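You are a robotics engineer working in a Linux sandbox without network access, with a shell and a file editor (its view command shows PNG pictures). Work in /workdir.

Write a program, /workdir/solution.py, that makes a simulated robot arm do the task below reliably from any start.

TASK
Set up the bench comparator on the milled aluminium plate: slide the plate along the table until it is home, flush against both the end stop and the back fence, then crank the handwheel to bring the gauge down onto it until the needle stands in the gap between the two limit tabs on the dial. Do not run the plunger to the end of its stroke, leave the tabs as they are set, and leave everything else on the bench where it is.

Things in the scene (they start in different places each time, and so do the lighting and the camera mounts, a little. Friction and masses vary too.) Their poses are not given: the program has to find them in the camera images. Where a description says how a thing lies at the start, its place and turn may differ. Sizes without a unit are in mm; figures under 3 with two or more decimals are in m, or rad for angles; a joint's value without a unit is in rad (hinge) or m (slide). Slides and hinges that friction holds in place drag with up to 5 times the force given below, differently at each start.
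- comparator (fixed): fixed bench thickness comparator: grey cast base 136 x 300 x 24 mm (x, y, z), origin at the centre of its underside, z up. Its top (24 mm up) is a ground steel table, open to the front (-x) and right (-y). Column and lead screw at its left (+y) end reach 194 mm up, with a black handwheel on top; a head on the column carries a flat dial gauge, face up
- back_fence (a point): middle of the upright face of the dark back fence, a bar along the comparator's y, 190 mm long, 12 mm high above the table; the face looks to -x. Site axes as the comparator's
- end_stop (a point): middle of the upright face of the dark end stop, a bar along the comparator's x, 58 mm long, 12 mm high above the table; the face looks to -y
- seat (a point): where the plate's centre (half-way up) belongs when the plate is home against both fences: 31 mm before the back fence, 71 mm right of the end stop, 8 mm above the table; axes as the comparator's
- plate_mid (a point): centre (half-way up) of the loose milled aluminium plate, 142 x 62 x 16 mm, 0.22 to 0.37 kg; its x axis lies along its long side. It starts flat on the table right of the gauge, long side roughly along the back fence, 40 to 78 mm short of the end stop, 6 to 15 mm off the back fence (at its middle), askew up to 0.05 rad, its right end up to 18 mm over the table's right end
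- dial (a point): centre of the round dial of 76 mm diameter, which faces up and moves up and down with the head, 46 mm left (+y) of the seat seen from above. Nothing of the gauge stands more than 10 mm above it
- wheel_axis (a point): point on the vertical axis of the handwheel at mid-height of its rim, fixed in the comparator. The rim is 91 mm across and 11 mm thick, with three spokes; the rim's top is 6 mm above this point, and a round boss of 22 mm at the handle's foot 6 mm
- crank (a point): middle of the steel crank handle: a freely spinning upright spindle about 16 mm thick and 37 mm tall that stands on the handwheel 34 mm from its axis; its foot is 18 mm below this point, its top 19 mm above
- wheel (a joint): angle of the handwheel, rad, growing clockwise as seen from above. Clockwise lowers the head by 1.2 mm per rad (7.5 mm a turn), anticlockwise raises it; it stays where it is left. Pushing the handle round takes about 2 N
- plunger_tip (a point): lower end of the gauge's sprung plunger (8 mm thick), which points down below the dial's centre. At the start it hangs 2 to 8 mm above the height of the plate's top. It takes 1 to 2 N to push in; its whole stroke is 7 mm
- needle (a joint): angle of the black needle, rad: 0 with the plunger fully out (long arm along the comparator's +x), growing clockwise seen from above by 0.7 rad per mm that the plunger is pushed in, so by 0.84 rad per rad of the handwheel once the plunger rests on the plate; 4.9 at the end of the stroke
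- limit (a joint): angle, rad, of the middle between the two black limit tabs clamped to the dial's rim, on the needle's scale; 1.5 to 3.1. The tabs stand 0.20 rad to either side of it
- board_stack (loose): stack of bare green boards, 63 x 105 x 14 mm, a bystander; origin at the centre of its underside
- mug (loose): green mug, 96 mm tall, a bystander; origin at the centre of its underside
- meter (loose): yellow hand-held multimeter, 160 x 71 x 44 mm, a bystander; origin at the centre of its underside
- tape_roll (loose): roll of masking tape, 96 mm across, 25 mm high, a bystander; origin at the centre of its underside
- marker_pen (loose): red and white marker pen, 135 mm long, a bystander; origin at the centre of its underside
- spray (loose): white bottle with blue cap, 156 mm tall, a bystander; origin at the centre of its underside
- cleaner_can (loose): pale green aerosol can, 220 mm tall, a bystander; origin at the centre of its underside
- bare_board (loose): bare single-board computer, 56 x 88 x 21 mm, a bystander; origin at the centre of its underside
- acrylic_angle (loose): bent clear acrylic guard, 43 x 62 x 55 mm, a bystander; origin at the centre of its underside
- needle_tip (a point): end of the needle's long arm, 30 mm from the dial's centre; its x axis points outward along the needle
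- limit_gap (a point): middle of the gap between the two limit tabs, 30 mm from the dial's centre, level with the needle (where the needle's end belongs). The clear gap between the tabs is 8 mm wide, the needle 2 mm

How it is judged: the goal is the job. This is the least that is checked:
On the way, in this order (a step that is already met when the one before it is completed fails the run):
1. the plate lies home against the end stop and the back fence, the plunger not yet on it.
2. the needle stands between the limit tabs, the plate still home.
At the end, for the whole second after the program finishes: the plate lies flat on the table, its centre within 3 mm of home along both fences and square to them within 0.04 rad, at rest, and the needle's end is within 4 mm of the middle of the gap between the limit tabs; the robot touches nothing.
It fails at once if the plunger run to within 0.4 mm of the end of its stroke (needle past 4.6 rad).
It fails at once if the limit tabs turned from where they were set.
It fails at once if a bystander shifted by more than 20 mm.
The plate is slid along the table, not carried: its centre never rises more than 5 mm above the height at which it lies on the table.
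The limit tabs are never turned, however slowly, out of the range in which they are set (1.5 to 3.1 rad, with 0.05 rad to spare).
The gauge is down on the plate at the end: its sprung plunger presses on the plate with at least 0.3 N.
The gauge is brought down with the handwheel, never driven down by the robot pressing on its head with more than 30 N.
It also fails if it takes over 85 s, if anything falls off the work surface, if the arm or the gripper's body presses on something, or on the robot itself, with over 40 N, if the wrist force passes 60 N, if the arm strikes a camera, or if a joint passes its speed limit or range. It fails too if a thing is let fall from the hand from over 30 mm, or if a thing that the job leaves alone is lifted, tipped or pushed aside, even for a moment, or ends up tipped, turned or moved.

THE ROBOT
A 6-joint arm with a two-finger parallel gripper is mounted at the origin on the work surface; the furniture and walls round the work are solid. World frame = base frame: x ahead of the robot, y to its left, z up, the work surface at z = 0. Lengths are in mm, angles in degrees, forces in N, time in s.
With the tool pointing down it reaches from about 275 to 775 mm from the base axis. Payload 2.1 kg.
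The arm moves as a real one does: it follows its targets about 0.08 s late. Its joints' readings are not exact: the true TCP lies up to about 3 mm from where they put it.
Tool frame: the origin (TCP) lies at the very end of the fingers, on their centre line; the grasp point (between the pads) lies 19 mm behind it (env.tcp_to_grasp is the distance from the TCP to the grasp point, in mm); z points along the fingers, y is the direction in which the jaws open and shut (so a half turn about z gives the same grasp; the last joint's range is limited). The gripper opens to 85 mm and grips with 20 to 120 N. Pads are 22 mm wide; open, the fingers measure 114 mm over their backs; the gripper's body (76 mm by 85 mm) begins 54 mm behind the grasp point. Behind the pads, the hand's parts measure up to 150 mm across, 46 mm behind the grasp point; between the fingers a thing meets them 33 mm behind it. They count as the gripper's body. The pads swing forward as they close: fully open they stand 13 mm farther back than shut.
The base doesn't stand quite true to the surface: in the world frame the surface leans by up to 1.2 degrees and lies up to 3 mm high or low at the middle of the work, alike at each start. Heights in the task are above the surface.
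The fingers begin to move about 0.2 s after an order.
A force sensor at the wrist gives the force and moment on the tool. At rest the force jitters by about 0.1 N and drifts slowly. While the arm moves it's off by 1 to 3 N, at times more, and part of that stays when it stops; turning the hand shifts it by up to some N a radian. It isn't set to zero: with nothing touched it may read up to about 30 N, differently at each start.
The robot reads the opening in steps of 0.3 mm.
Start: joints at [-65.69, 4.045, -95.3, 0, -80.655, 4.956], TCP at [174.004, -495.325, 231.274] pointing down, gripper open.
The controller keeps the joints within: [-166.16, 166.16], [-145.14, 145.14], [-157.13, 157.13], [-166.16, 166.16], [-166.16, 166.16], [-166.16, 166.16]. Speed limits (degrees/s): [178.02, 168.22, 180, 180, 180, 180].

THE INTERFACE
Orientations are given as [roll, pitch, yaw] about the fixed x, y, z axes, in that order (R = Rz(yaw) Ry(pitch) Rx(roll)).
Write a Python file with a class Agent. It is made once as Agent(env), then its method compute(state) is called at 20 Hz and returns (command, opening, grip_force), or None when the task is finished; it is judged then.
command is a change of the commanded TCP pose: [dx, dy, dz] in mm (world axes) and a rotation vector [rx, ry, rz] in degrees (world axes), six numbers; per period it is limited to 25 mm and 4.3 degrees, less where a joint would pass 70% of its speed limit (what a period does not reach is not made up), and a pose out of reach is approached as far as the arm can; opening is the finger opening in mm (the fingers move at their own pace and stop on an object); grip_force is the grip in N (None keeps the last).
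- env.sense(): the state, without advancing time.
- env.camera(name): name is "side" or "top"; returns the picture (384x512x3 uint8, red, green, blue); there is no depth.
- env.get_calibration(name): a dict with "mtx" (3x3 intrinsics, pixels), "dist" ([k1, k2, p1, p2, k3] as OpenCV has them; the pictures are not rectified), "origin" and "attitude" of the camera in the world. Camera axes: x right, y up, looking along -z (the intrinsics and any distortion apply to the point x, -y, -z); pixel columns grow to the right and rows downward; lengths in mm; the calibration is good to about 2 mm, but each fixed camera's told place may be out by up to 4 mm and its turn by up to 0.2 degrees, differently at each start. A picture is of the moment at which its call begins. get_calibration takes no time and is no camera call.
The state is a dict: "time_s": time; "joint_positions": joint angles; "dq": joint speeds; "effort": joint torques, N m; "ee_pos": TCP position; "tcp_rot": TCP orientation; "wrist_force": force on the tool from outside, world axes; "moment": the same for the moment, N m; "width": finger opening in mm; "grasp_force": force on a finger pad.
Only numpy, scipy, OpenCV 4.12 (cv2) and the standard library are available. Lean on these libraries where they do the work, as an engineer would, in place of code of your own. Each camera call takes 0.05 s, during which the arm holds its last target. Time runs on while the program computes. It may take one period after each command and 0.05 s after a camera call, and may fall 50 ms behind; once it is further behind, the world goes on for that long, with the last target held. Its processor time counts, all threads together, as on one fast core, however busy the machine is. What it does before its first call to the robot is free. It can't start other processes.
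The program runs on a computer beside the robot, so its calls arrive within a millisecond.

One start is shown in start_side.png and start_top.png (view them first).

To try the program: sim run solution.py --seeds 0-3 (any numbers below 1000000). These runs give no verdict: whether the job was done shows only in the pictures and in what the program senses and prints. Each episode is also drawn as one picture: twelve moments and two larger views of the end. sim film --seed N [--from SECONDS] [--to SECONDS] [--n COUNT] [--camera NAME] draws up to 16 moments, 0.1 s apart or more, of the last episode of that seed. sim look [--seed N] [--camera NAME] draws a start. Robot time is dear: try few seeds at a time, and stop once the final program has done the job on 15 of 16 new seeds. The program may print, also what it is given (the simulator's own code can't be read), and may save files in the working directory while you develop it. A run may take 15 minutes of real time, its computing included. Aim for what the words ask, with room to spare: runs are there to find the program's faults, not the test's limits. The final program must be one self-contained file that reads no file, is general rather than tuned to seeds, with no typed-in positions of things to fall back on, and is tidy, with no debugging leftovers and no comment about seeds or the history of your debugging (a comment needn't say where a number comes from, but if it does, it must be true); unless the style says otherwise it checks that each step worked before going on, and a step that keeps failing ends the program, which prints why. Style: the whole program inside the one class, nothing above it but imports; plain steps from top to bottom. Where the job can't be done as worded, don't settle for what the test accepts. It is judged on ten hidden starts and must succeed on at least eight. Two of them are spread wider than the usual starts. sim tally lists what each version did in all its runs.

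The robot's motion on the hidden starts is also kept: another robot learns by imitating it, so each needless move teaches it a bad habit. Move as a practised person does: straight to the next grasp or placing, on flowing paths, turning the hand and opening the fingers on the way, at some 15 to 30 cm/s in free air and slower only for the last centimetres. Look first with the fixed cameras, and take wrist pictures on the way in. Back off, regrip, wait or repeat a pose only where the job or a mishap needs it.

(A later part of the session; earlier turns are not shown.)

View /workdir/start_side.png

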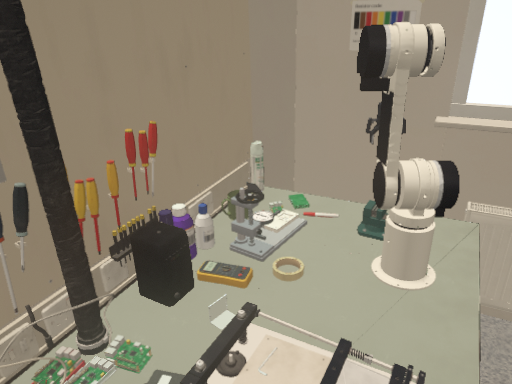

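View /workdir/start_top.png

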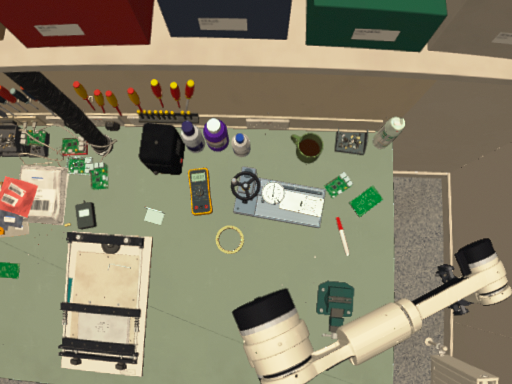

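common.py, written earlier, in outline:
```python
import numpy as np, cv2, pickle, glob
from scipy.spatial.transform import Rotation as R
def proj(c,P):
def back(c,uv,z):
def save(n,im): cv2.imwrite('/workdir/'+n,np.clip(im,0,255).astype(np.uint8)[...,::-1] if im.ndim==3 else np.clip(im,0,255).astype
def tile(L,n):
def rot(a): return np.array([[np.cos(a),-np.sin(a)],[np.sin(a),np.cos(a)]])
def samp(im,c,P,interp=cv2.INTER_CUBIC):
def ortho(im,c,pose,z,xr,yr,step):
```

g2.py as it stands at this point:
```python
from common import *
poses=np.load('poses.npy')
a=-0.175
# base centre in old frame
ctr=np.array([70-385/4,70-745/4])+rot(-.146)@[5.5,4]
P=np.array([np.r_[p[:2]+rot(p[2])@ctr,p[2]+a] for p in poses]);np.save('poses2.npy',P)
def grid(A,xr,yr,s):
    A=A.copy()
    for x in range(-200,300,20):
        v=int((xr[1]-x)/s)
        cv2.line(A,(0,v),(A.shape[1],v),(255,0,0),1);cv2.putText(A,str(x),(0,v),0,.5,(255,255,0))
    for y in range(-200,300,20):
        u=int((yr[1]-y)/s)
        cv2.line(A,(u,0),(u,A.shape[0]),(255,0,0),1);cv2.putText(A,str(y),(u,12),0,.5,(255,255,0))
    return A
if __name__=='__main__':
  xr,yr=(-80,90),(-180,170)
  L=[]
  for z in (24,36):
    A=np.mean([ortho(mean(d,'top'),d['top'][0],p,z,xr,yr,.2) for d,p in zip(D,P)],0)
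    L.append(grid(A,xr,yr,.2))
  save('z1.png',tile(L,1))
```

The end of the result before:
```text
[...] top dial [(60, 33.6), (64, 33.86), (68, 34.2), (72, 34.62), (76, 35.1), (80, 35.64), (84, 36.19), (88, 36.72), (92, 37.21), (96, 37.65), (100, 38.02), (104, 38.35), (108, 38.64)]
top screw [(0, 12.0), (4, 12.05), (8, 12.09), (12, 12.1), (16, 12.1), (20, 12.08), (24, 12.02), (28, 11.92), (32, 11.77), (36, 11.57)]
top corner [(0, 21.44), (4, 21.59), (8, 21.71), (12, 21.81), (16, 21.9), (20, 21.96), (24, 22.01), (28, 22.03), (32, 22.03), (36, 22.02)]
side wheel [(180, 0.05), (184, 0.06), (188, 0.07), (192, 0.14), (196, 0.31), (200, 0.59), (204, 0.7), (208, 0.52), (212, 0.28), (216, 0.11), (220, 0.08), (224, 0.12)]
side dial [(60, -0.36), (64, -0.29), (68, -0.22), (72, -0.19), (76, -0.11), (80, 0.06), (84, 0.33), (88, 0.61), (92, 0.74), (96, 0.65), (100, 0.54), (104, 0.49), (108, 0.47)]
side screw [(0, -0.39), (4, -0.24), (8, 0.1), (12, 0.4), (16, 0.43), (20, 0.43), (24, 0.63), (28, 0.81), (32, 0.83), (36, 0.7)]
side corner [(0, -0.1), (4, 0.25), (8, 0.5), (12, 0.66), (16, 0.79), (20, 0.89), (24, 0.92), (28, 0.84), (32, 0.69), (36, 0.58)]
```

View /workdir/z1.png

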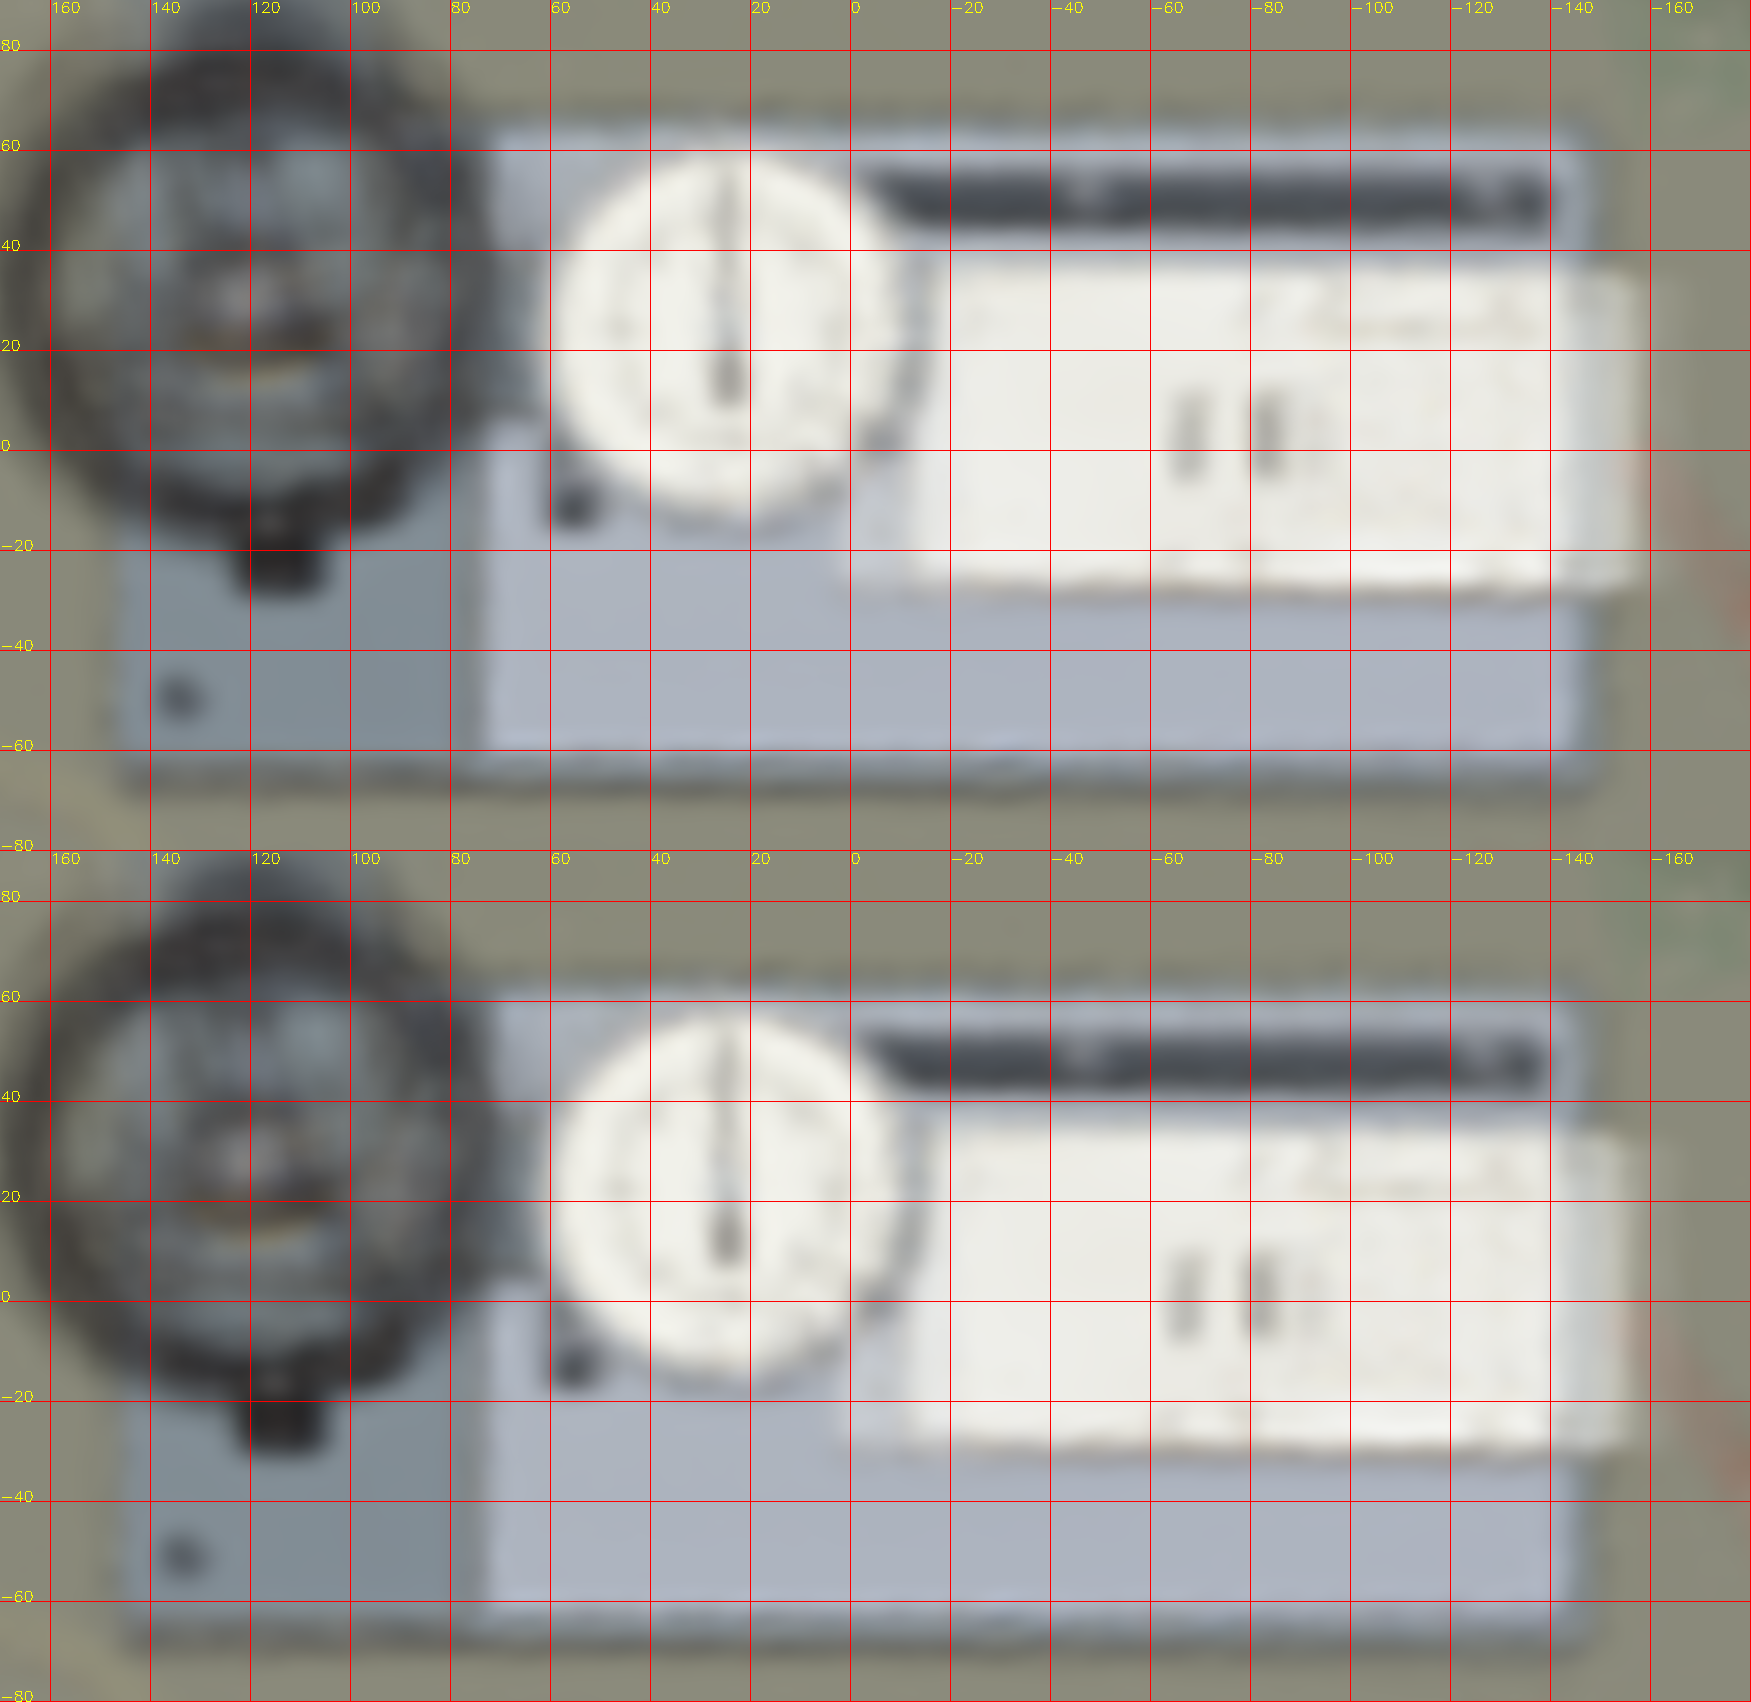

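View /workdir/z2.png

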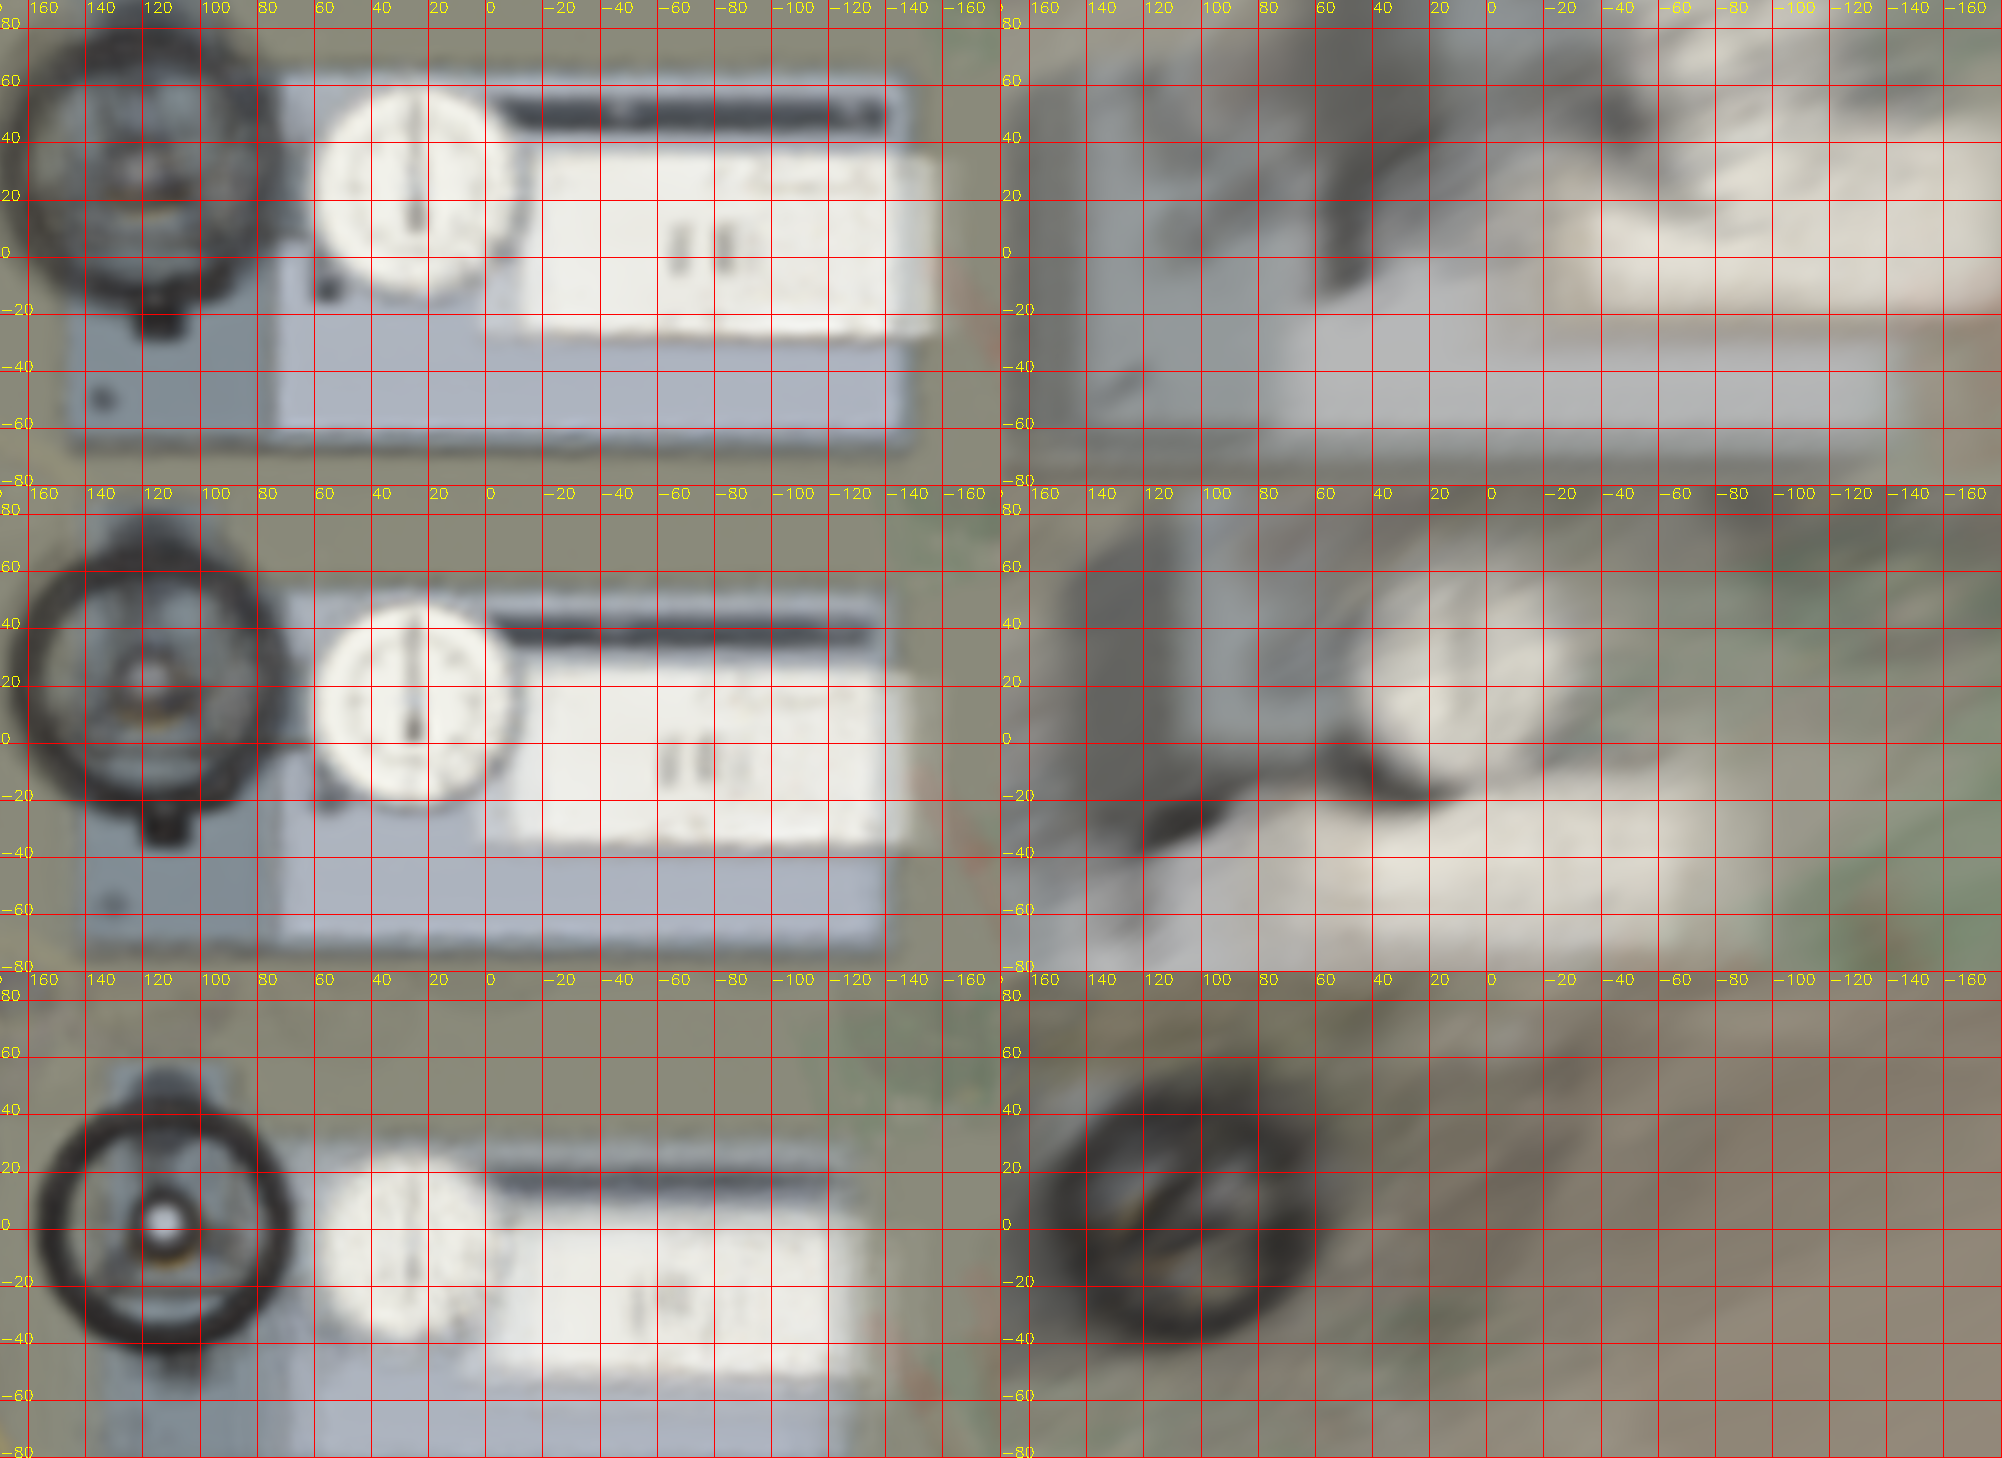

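```bash
cd /workdir; cat > g4.py <<'E'
from common import *
from g2 import grid,P
from scipy.optimize import minimize
PL=[];TB=[]
for d,p in zip(D,P):
    c=d['top'][0];g=mean(d,'top').min(2)
    def S(q,z,pose): 
        q=np.atleast_2d(q); w=q@rot(pose[2]).T+pose[:2]
        return samp(g,c,np.c_[w,np.full(len(w),z)][None])[0]
    t=np.linspace(-1,1,30)
    E=np.r_[np.c_[t*0+31,t*50-15],np.c_[t*0-31,t*65],np.c_[t*28,t*0-71]];N=np.r_[[[1,0]]*30,[[-1,0]]*30,[[0,-1]]*30]*1.5
    def f(v):
        Rm=rot(v[2]/70);return -(S((E-N)@Rm.T+v[:2],40,p)-S((E+N)@Rm.T+v[:2],40,p)).mean()
    v0=min(([x,y,0] for x in range(-6,10,2) for y in range(-105,-55,2)),key=lambda v:f(np.array(v)))
    v=minimize(f,v0,method='Nelder-Mead',options=dict(initial_simplex=v0+np.vstack([np.zeros(3),np.eye(3)]))).x
    PL.append(np.r_[p[:2]+rot(p[2])@v[:2],p[2]+v[2]/70])
    A=np.arange(1.3,3.3,.01);r=np.arange(27,36.)
    def ray(a): return S(np.c_[12+r*np.cos(a),25-r*np.sin(a)],92,p).mean()
    a=min(A,key=lambda a:ray(a-.2)+ray(a+.2));print(v,a)
    TB.append(np.r_[p[:2]+rot(p[2])@[12,25],p[2]-a])
xr,yr=(-45,45),(-85,85)
L=[grid((np.mean([ortho(mean(d,cam),d[cam][0],p,40,xr,yr,.2) for d,p in zip(D,PL)],0)-150)*2.5,xr,yr,.2) for cam in('top','side')]
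xr=(-45,45);yr=(-85,85)
L.append(grid(np.mean([ortho(mean(d,'top'),d['top'][0],p,92,xr,yr,.2) for d,p in zip(D,TB)],0),xr,yr,.2))
L.append(grid(np.mean([ortho(mean(d,'top'),d['top'][0],np.r_[q[:2],p[2]],92,xr,yr,.2) for d,p,q in zip(D,P,TB)],0),xr,yr,.2))
save('z1.png',tile(L,2))
save('z2.png',tile([np.hstack([ortho(mean(d,'top'),d['top'][0],np.r_[q[:2],p[2]],92,(-48,48),(-48,48),.4),ortho(mean(d,'top'),d['top'][0],np.r_[p[:2]+rot(p[2])@[1.5,112.5],p[2]],225,(-48,48),(-48,48),.4)]) for d,p,q in zip(D,P,TB)],4))
E
python3 g4.py
```

View /workdir/z1.png

View /workdir/z2.png

```text
[  1.80460774 -83.14286814  -0.64862986] 1.5000000000000002
[  2.10818323 -82.41469066   1.56936961] 2.550000000000001
[  0.67372088 -83.89001734   2.39905763] 1.9500000000000006
[  2.88769442 -85.77658797  -3.10009986] 2.590000000000001
[  3.21276953 -84.28892359  -2.77935172] 2.360000000000001
[  2.82850443 -71.61120495   0.38688452] 1.6500000000000004
[  2.77396289 -70.3916965   -2.76619213] 1.7200000000000004
[  1.52892322 -68.70593183   1.90912795] 2.2200000000000006
[  1.99866049 -67.82026006   1.04257744] 2.190000000000001
[  1.15343831 -94.99643072  -0.59539084] 2.500000000000001
[  4.27557724 -82.19311198  -3.32342516] 2.0100000000000007
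[  1.1193126  -72.5905602   -1.58873249] 2.490000000000001
[  2.26413544 -87.04608175  -2.47523498] 2.9200000000000017
[  1.07538502 -68.98672684  -2.46909922] 2.9800000000000013
[  2.47989621 -81.48097396   0.5018376 ] 2.360000000000001
[  2.92871108 -92.60571173  -1.57113626] 3.040000000000002
```

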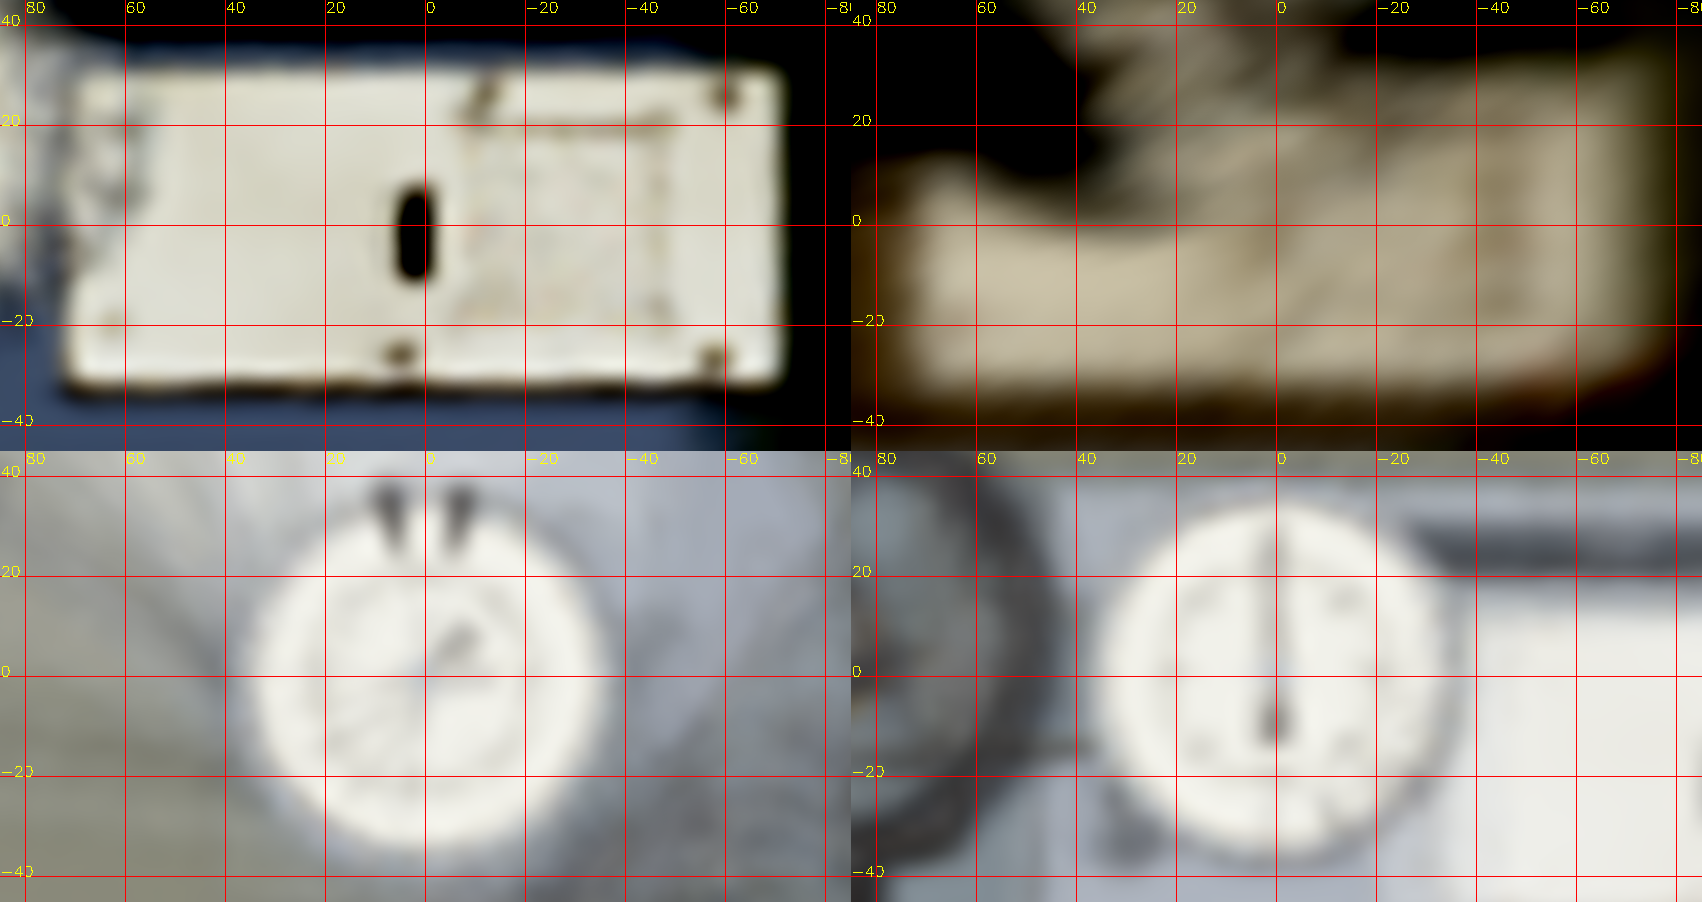

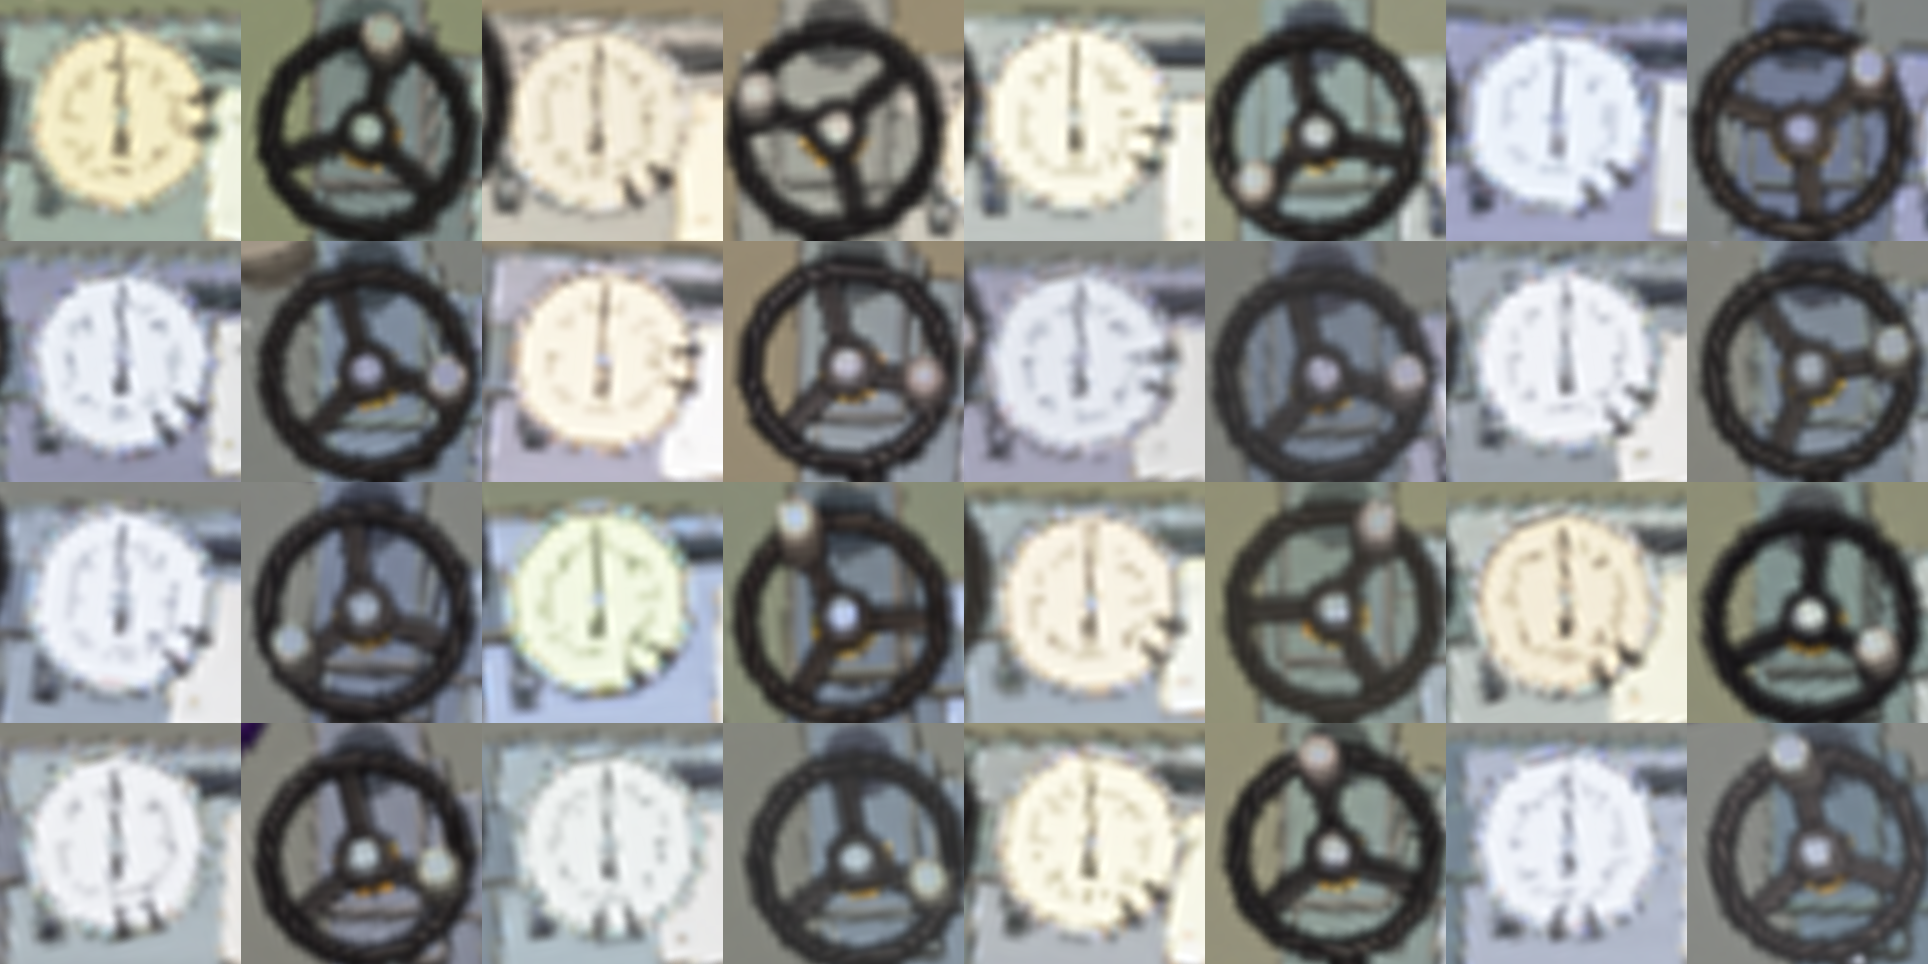

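```bash
cd /workdir; cat > base.py <<'E'
import cv2
import numpy as np
from scipy import ndimage, optimize
from scipy.spatial.transform import Rotation


class Agent:
    DT = 0.05
    WHEEL = np.array([1.5, 112.5, 204.0])
    DIAL = np.array([12.0, 25.0, 92.0])
    SEAT = np.array([12.0, -21.0, 40.0])
    CRANK_RADIUS = 34.0
    CRANK_TOP = 246.0

    def __init__(self, env):
        self.env = env
        self.camera = env.get_calibration("top")
        self.state = env.sense()
        self.pos = np.array(self.state["ee_pos"], float)
        self.rot = Rotation.from_euler("xyz", self.state["tcp_rot"], degrees=True)
        self.opening = 85.0
        self.steps = self.job()

    def compute(self, state):
        self.state = state
        try:
            return next(self.steps, None)
        except RuntimeError as trouble:
            print("Stopped:", trouble)
            return None

    # ---- seeing

    def picture(self):
        return cv2.cvtColor(self.env.camera("top"), cv2.COLOR_RGB2GRAY).astype(np.float32)

    def brightness(self, image, points):
        """Grey levels of the top picture at world points (any shape ending in 3)."""
        cam = self.camera
        axes = Rotation.from_euler("xyz", cam["attitude"], degrees=True).as_matrix() * [1, -1, -1]
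        seen = (points.reshape(-1, 3) - cam["origin"]) @ axes
        pixels = cv2.projectPoints(seen, np.zeros(3), np.zeros(3), cam["mtx"], cam["dist"])[0][:, 0]
        grey = ndimage.map_coordinates(image, pixels.T[::-1], order=1, mode="nearest")
        return grey.reshape(points.shape[:-1])

    @staticmethod
    def offset(x, y, yaw=0.0):
        """Level world vectors for offsets x, y in a frame turned by yaw (all three broadcast)."""
        x, y, yaw = np.broadcast_arrays(x, y, yaw)
        c, s = np.cos(yaw), np.sin(yaw)
        return np.stack([c * x - s * y, s * x + c * y, np.zeros(x.shape)], -1)

    @staticmethod
    def best_near(score, start, step):
        """The local maximum of score near start."""
        simplex = np.vstack([start, start + np.diag(step)])
        options = {"initial_simplex": simplex, "xatol": 0.02, "fatol": 0.02, "maxfev": 150}
        return optimize.minimize(lambda v: -score(v), start, method="Nelder-Mead", options=options).x

    def place(self, point, wheel=None, yaw=None):
        """World position of a point given in the comparator's frame."""
        wheel = self.wheel if wheel is None else wheel
        yaw = self.yaw if yaw is None else yaw
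        x, y, z = np.moveaxis(np.asarray(point) - self.WHEEL, -1, 0)
        return wheel + self.offset(x, y, yaw) + np.multiply.outer(z, [0, 0, 1])

    def find_comparator(self, image):
        # Candidates for the handwheel: a black rim and hub, anywhere within the arm's reach.
        xs, ys = np.arange(200.0, 800.0, 3.0), np.arange(-450.0, 500.0, 3.0)
        plane = self.offset(xs[:, None], ys) + [0, 0, self.WHEEL[2]]
        r = np.hypot(*np.mgrid[-17:18, -17:18]) * 3.0
        pattern = np.interp(r, [4, 7, 11, 14, 33, 36, 44, 47], [1, 0, 0, 1, 1, 0, 0, 1])
        view = np.minimum(self.brightness(image, plane), 1.1 * np.median(image))
        match = cv2.matchTemplate(view.astype(np.float32), pattern.astype(np.float32), cv2.TM_CCOEFF_NORMED)
        peaks = np.argwhere(match == ndimage.maximum_filter(match, 15))
        peaks = sorted(peaks, key=lambda p: -match[tuple(p)])[:4]

        # The right one has a white dial and a dark fence beside it.
        around = np.linspace(0, 2 * np.pi, 36, endpoint=False)
        face = self.DIAL + self.offset(27.0, 0, around)
        along = np.linspace(-132, -25, 30)
        bar = self.offset(np.array([[39.5], [48.0], [56.5]]), along) + [0, 0, 36]

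        def fence_contrast(wheel, yaw):
            grey = self.brightness(image, self.place(bar, wheel, yaw))
            return np.mean((grey[0] + grey[2]) / 2 - grey[1])

        def likeness(wheel, yaw):
            dial = self.brightness(image, self.place(face, wheel, yaw))
            return np.percentile(dial, 25) + fence_contrast(wheel, yaw)

        guesses = [(plane[i + 17, j + 17], yaw) for i, j in peaks for yaw in np.arange(-0.9, 0.9, 0.025)]
        wheel, yaw = max(guesses, key=lambda guess: likeness(*guess))

        rings = self.offset(np.array([[31.0], [39.5], [48.0]]), 0, around)

        def rim_contrast(xy):
            grey = self.brightness(image, rings + [*xy, wheel[2]])
            grey = np.minimum(grey, np.median(grey[2]))
            return np.mean((grey[0] + grey[2]) / 2 - grey[1])

        self.wheel = np.array([*self.best_near(rim_contrast, wheel[:2], [2, 2]), wheel[2]])
        yaws = yaw + np.arange(-0.05, 0.05, 0.002)
        self.yaw = max(yaws, key=lambda a: fence_contrast(self.wheel, a))
        self.q=(rim_contrast(self.wheel[:2]), fence_contrast(self.wheel, self.yaw),[round(float(match[tuple(p)]),2) for p in peaks])
        if rim_contrast(self.wheel[:2]) < 12 or fence_contrast(self.wheel, self.yaw) < 25:
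            raise RuntimeError("the comparator is not to be seen")

    def find_plate(self, image):
        """The plate's offset from home (x, y in the comparator's axes) and its skew."""
        t = np.linspace(-1, 1, 24)
        edge = np.vstack([np.c_[31 + 0 * t, 35 * t - 30], np.c_[-31 + 0 * t, 55 * t - 10], np.c_[26 * t, -71 + 0 * t]])
        outward = np.repeat([[1, 0], [-1, 0], [0, -1]], len(t), axis=0)
        probes = np.stack([edge - 2.5 * outward, edge + 2.5 * outward])

        def contrast(pose):
            local = self.SEAT + [*pose[:2], 0] + self.offset(probes[..., 0], probes[..., 1], pose[2] / 71)
            inside, outside = self.brightness(image, self.place(local))
            return np.mean(inside - outside)

        guesses = [np.array([x, y, 0.0]) for x in range(-21, 3, 3) for y in range(-99, 6, 3)]
        pose = self.best_near(contrast, max(guesses, key=contrast), [1.5, 1.5, 1.5])
        self.qp=contrast(pose)
        if contrast(pose) < 15:
            raise RuntimeError("the plate is not to be seen")
        return pose[:2], pose[2] / 71

    def find_crank(self, image):
        """World bearing of the crank handle from the wheel's axis: a bright top on a dark spoke."""
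        angles = np.arange(0, 2 * np.pi, 0.02)[:, None]
        around = np.linspace(0, 2 * np.pi, 8, endpoint=False)
        centre = self.wheel + self.offset(self.CRANK_RADIUS, 0, angles)
        top = centre + self.offset(3.5, 0, around) + [0, 0, self.CRANK_TOP - self.WHEEL[2] - 2]
        spokes = self.offset(np.array([16.0, 20, 24]), 0, angles[..., None] + np.array([[2.094], [-2.094]]))
        score = self.brightness(image, top).mean(1) - self.brightness(image, self.wheel + spokes).mean((1, 2))
        self.qc=score
        if score.max() < 30:
            raise RuntimeError("the crank handle is not to be seen")
        return angles[score.argmax(), 0]

    def find_dial(self, image):
        """Centre of the dial's white face."""
        guess = self.place(self.DIAL)
        rings = self.offset(np.array([[32.0], [37.0]]), 0, np.linspace(0, 2 * np.pi, 72, endpoint=False))

        def contrast(xy):
            inside, outside = self.brightness(image, rings + [*xy, guess[2]])
            return np.mean(inside - outside)

        return np.array([*self.best_near(contrast, guess[:2], [1, 1]), guess[2]])

    def line_darkness(self, image, centre, angles, radii):
        """How much darker than its two sides each ray from the dial's centre is."""
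        rays = self.offset(radii, np.array([[-4.0], [0.0], [4.0]]), self.yaw - angles[:, None, None])
        grey = self.brightness(image, centre + rays).mean(2)
        return (grey[:, 0] + grey[:, 2]) / 2 - grey[:, 1]

    def read_limit(self, image, centre):
        angles = np.arange(1.2, 3.4, 0.01)
        dark = self.line_darkness(image, centre, angles, np.arange(27.0, 34.0))
        pair = ndimage.gaussian_filter1d(dark[:-40] + dark[40:], 3) / 2
        return angles[20 + pair.argmax()], pair.max()

    def read_needle(self, image, centre, low, high):
        angles = np.arange(low, high, 0.01)
        dark = self.line_darkness(image, centre, angles, np.r_[-12:-4:1.5, 5:27:1.5])
        dark = ndimage.gaussian_filter1d(dark, 3)
        return angles[dark.argmax()], dark.max()

    # ---- moving

    def command(self, pos, rot=None):
        rot = self.rot if rot is None else rot
        step = np.r_[pos - self.pos, (rot * self.rot.inv()).as_rotvec(degrees=True)]
        self.pos, self.rot = np.array(pos), rot
        return step, self.opening, 40.0

    def hand(self, lean=0.0):
        return Rotation.from_euler("xyz", [np.pi, lean, self.yaw - np.pi / 2])

    def sweep(self, points, rot, speed=280.0):
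        pts = np.array([self.pos, *points])
        s = np.linspace(0, 1, 200)
        from scipy.interpolate import BPoly
        curve = BPoly(pts[:, None], [0, 1])(s)
        length = np.r_[0, np.cumsum(np.linalg.norm(np.diff(curve, axis=0), axis=1))]
        n = int((length[-1] / speed * 1.5 + .2) / self.DT)
        r0 = self.rot; turn = (rot * r0.inv()).as_rotvec()
        for k in range(1, n + 1):
            u = k / n; u = u * u * (3 - 2 * u)
            yield self.command(np.array([np.interp(u * length[-1], length, c) for c in curve.T]), Rotation.from_rotvec(turn * u) * r0)
E
cat > t1.py <<'E'
from common import *
import time,sys,importlib
Agent=importlib.import_module(sys.argv[1]).Agent
P=np.load('poses2.npy')
for d,p in zip(D,P):
    a=Agent.__new__(Agent);a.camera=d['top'][0]
    im=cv2.cvtColor(d['top'][1][0],cv2.COLOR_RGB2GRAY).astype(np.float32)
    t=time.time();a.find_comparator(im);t1=time.time()-t
    pl=a.find_plate(im);t2=time.time()-t;cr=a.find_crank(im);dl=a.find_dial(im);t3=time.time()-t
    lim=a.read_limit(im,dl);nd=a.read_needle(im,dl,-.3,4.5)
    k=a.qc.argmax(); 
    np.set_printoptions(precision=2,suppress=True,linewidth=200)
    print((a.wheel[:2]-p[:2])@rot(p[2]),'%.3f'%(a.yaw-p[2]),np.array(a.q[:2]),a.q[2][:2],'pl',pl[0],'%.3f %.0f'%(pl[1],a.qp),'cr %.2f %.0f %.0f'%(cr,a.qc.max(),np.roll(a.qc,-k)[20:-20].max()),(dl-a.place(a.DIAL))[:2]@rot(a.yaw),np.array(lim),np.array(nd),'%.2f %.2f %.2f'%(t1,t2,t3))
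E
python3 t1.py base
```

```text
[ -0.37 110.89] 0.007 [71.11 65.25] [0.71, 0.28] pl [ -9.71 -60.91] -0.012 67 cr 6.24 127 49 [2.5  2.95] [ 1.55 42.37] [ 0.05 38.35] 0.08 0.12 0.13
[  0.49 115.84] -0.009 [79.71 84.14] [0.71, 0.29] pl [ -6.67 -65.2 ] 0.045 70 cr 1.20 141 38 [1.38 0.91] [ 2.43 53.69] [ 0.09 29.33] 0.08 0.12 0.12
[ -1.54 116.13] 0.020 [79.78 81.59] [0.75, 0.28] pl [-12.29 -66.48] 0.010 62 cr 2.32 141 32 [1.91 0.9 ] [ 1.95 51.54] [ 0.05 56.35] 0.08 0.11 0.12
[ -1.25 115.09] 0.010 [47.49 75.86] [0.69, 0.3] pl [ -8.21 -67.44] -0.062 65 cr 5.44 101 28 [1.77 1.69] [ 2.48 51.28] [ 0.08 47.42] 0.08 0.11 0.12
[ -0.47 111.15] -0.002 [65.9  71.46] [0.74, 0.27] pl [ -6.23 -62.01] -0.035 66 cr 4.26 109 22 [1.56 1.99] [ 2.33 57.27] [ 0.03 44.89] 0.08 0.12 0.12
[  0.95 112.37] -0.014 [68.74 80.96] [0.78, 0.28] pl [ -5.88 -50.56] 0.020 68 cr 4.54 93 8 [1.69 1.19] [ 1.64 40.64] [ 0.06 41.04] 0.08 0.11 0.12
[ -1.35 113.71] 0.006 [47.58 69.02] [0.73, 0.32] pl [ -7.8  -51.04] -0.043 56 cr 4.34 100 38 [1.92 2.41] [ 1.7  37.64] [ 0.08 25.43] 0.08 0.12 0.12
[  0.08 112.07] 0.006 [57.22 72.04] [0.74, 0.29] pl [-10.12 -47.33] 0.021 60 cr 4.68 98 19 [1.84 1.41] [ 2.23 52.14] [ 0.04 41.67] 0.08 0.12 0.12
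[  2.17 112.82] -0.035 [60.28 91.68] [0.73, 0.28] pl [ -4.06 -47.77] 0.054 68 cr 2.38 109 33 [2.92 1.52] [ 2.14 45.54] [ 0.02 30.03] 0.08 0.12 0.12
[ -0.7  113.94] 0.005 [57.36 95.93] [0.67, 0.27] pl [ -9.81 -75.46] -0.015 62 cr 0.40 136 62 [1.85 1.99] [ 2.43 42.81] [ 0.07 36.26] 0.08 0.12 0.12
[  1.8  109.74] -0.030 [59.81 87.78] [0.71, 0.32] pl [ -2.13 -58.23] -0.010 70 cr 5.64 109 36 [2.5  2.93] [ 1.99 41.85] [ 0.06 26.9 ] 0.08 0.12 0.12
[ -1.03 111.61] 0.016 [81.96 95.15] [0.76, 0.27] pl [ -1.26 -50.5 ] 0.003 49 cr 3.84 148 26 [0.15 3.62] [ 2.41 52.53] [ 0.1 20.6] 0.08 0.12 0.12
[ -1.54 113.09] 0.012 [70.08 91.12] [0.75, 0.3] pl [ -9.21 -66.8 ] -0.051 61 cr 4.20 130 8 [1.76 1.31] [ 2.87 54.02] [ 0.01 55.8 ] 0.08 0.12 0.12
[ -3.19 109.06] 0.032 [59.93 83.63] [0.79, 0.28] pl [ -1.07 -51.62] -0.009 38 cr 4.16 120 4 [1.31 1.53] [ 3.06 54.57] [ 0.04 40.35] 0.08 0.12 0.12
[  0.9  110.06] -0.008 [70.23 82.41] [0.73, 0.27] pl [ -7.41 -58.24] 0.022 64 cr 0.30 126 44 [1.57 1.57] [ 2.38 53.48] [ 0.06 40.31] 0.08 0.12 0.12
[ -0.17 110.65] -0.002 [40.54 86.17] [0.68, 0.28] pl [ -6.97 -69.81] -0.024 58 cr 6.22 104 38 [1.67 1.57] [ 3.05 48.87] [ 0.   41.07] 0.08 0.12 0.12
```

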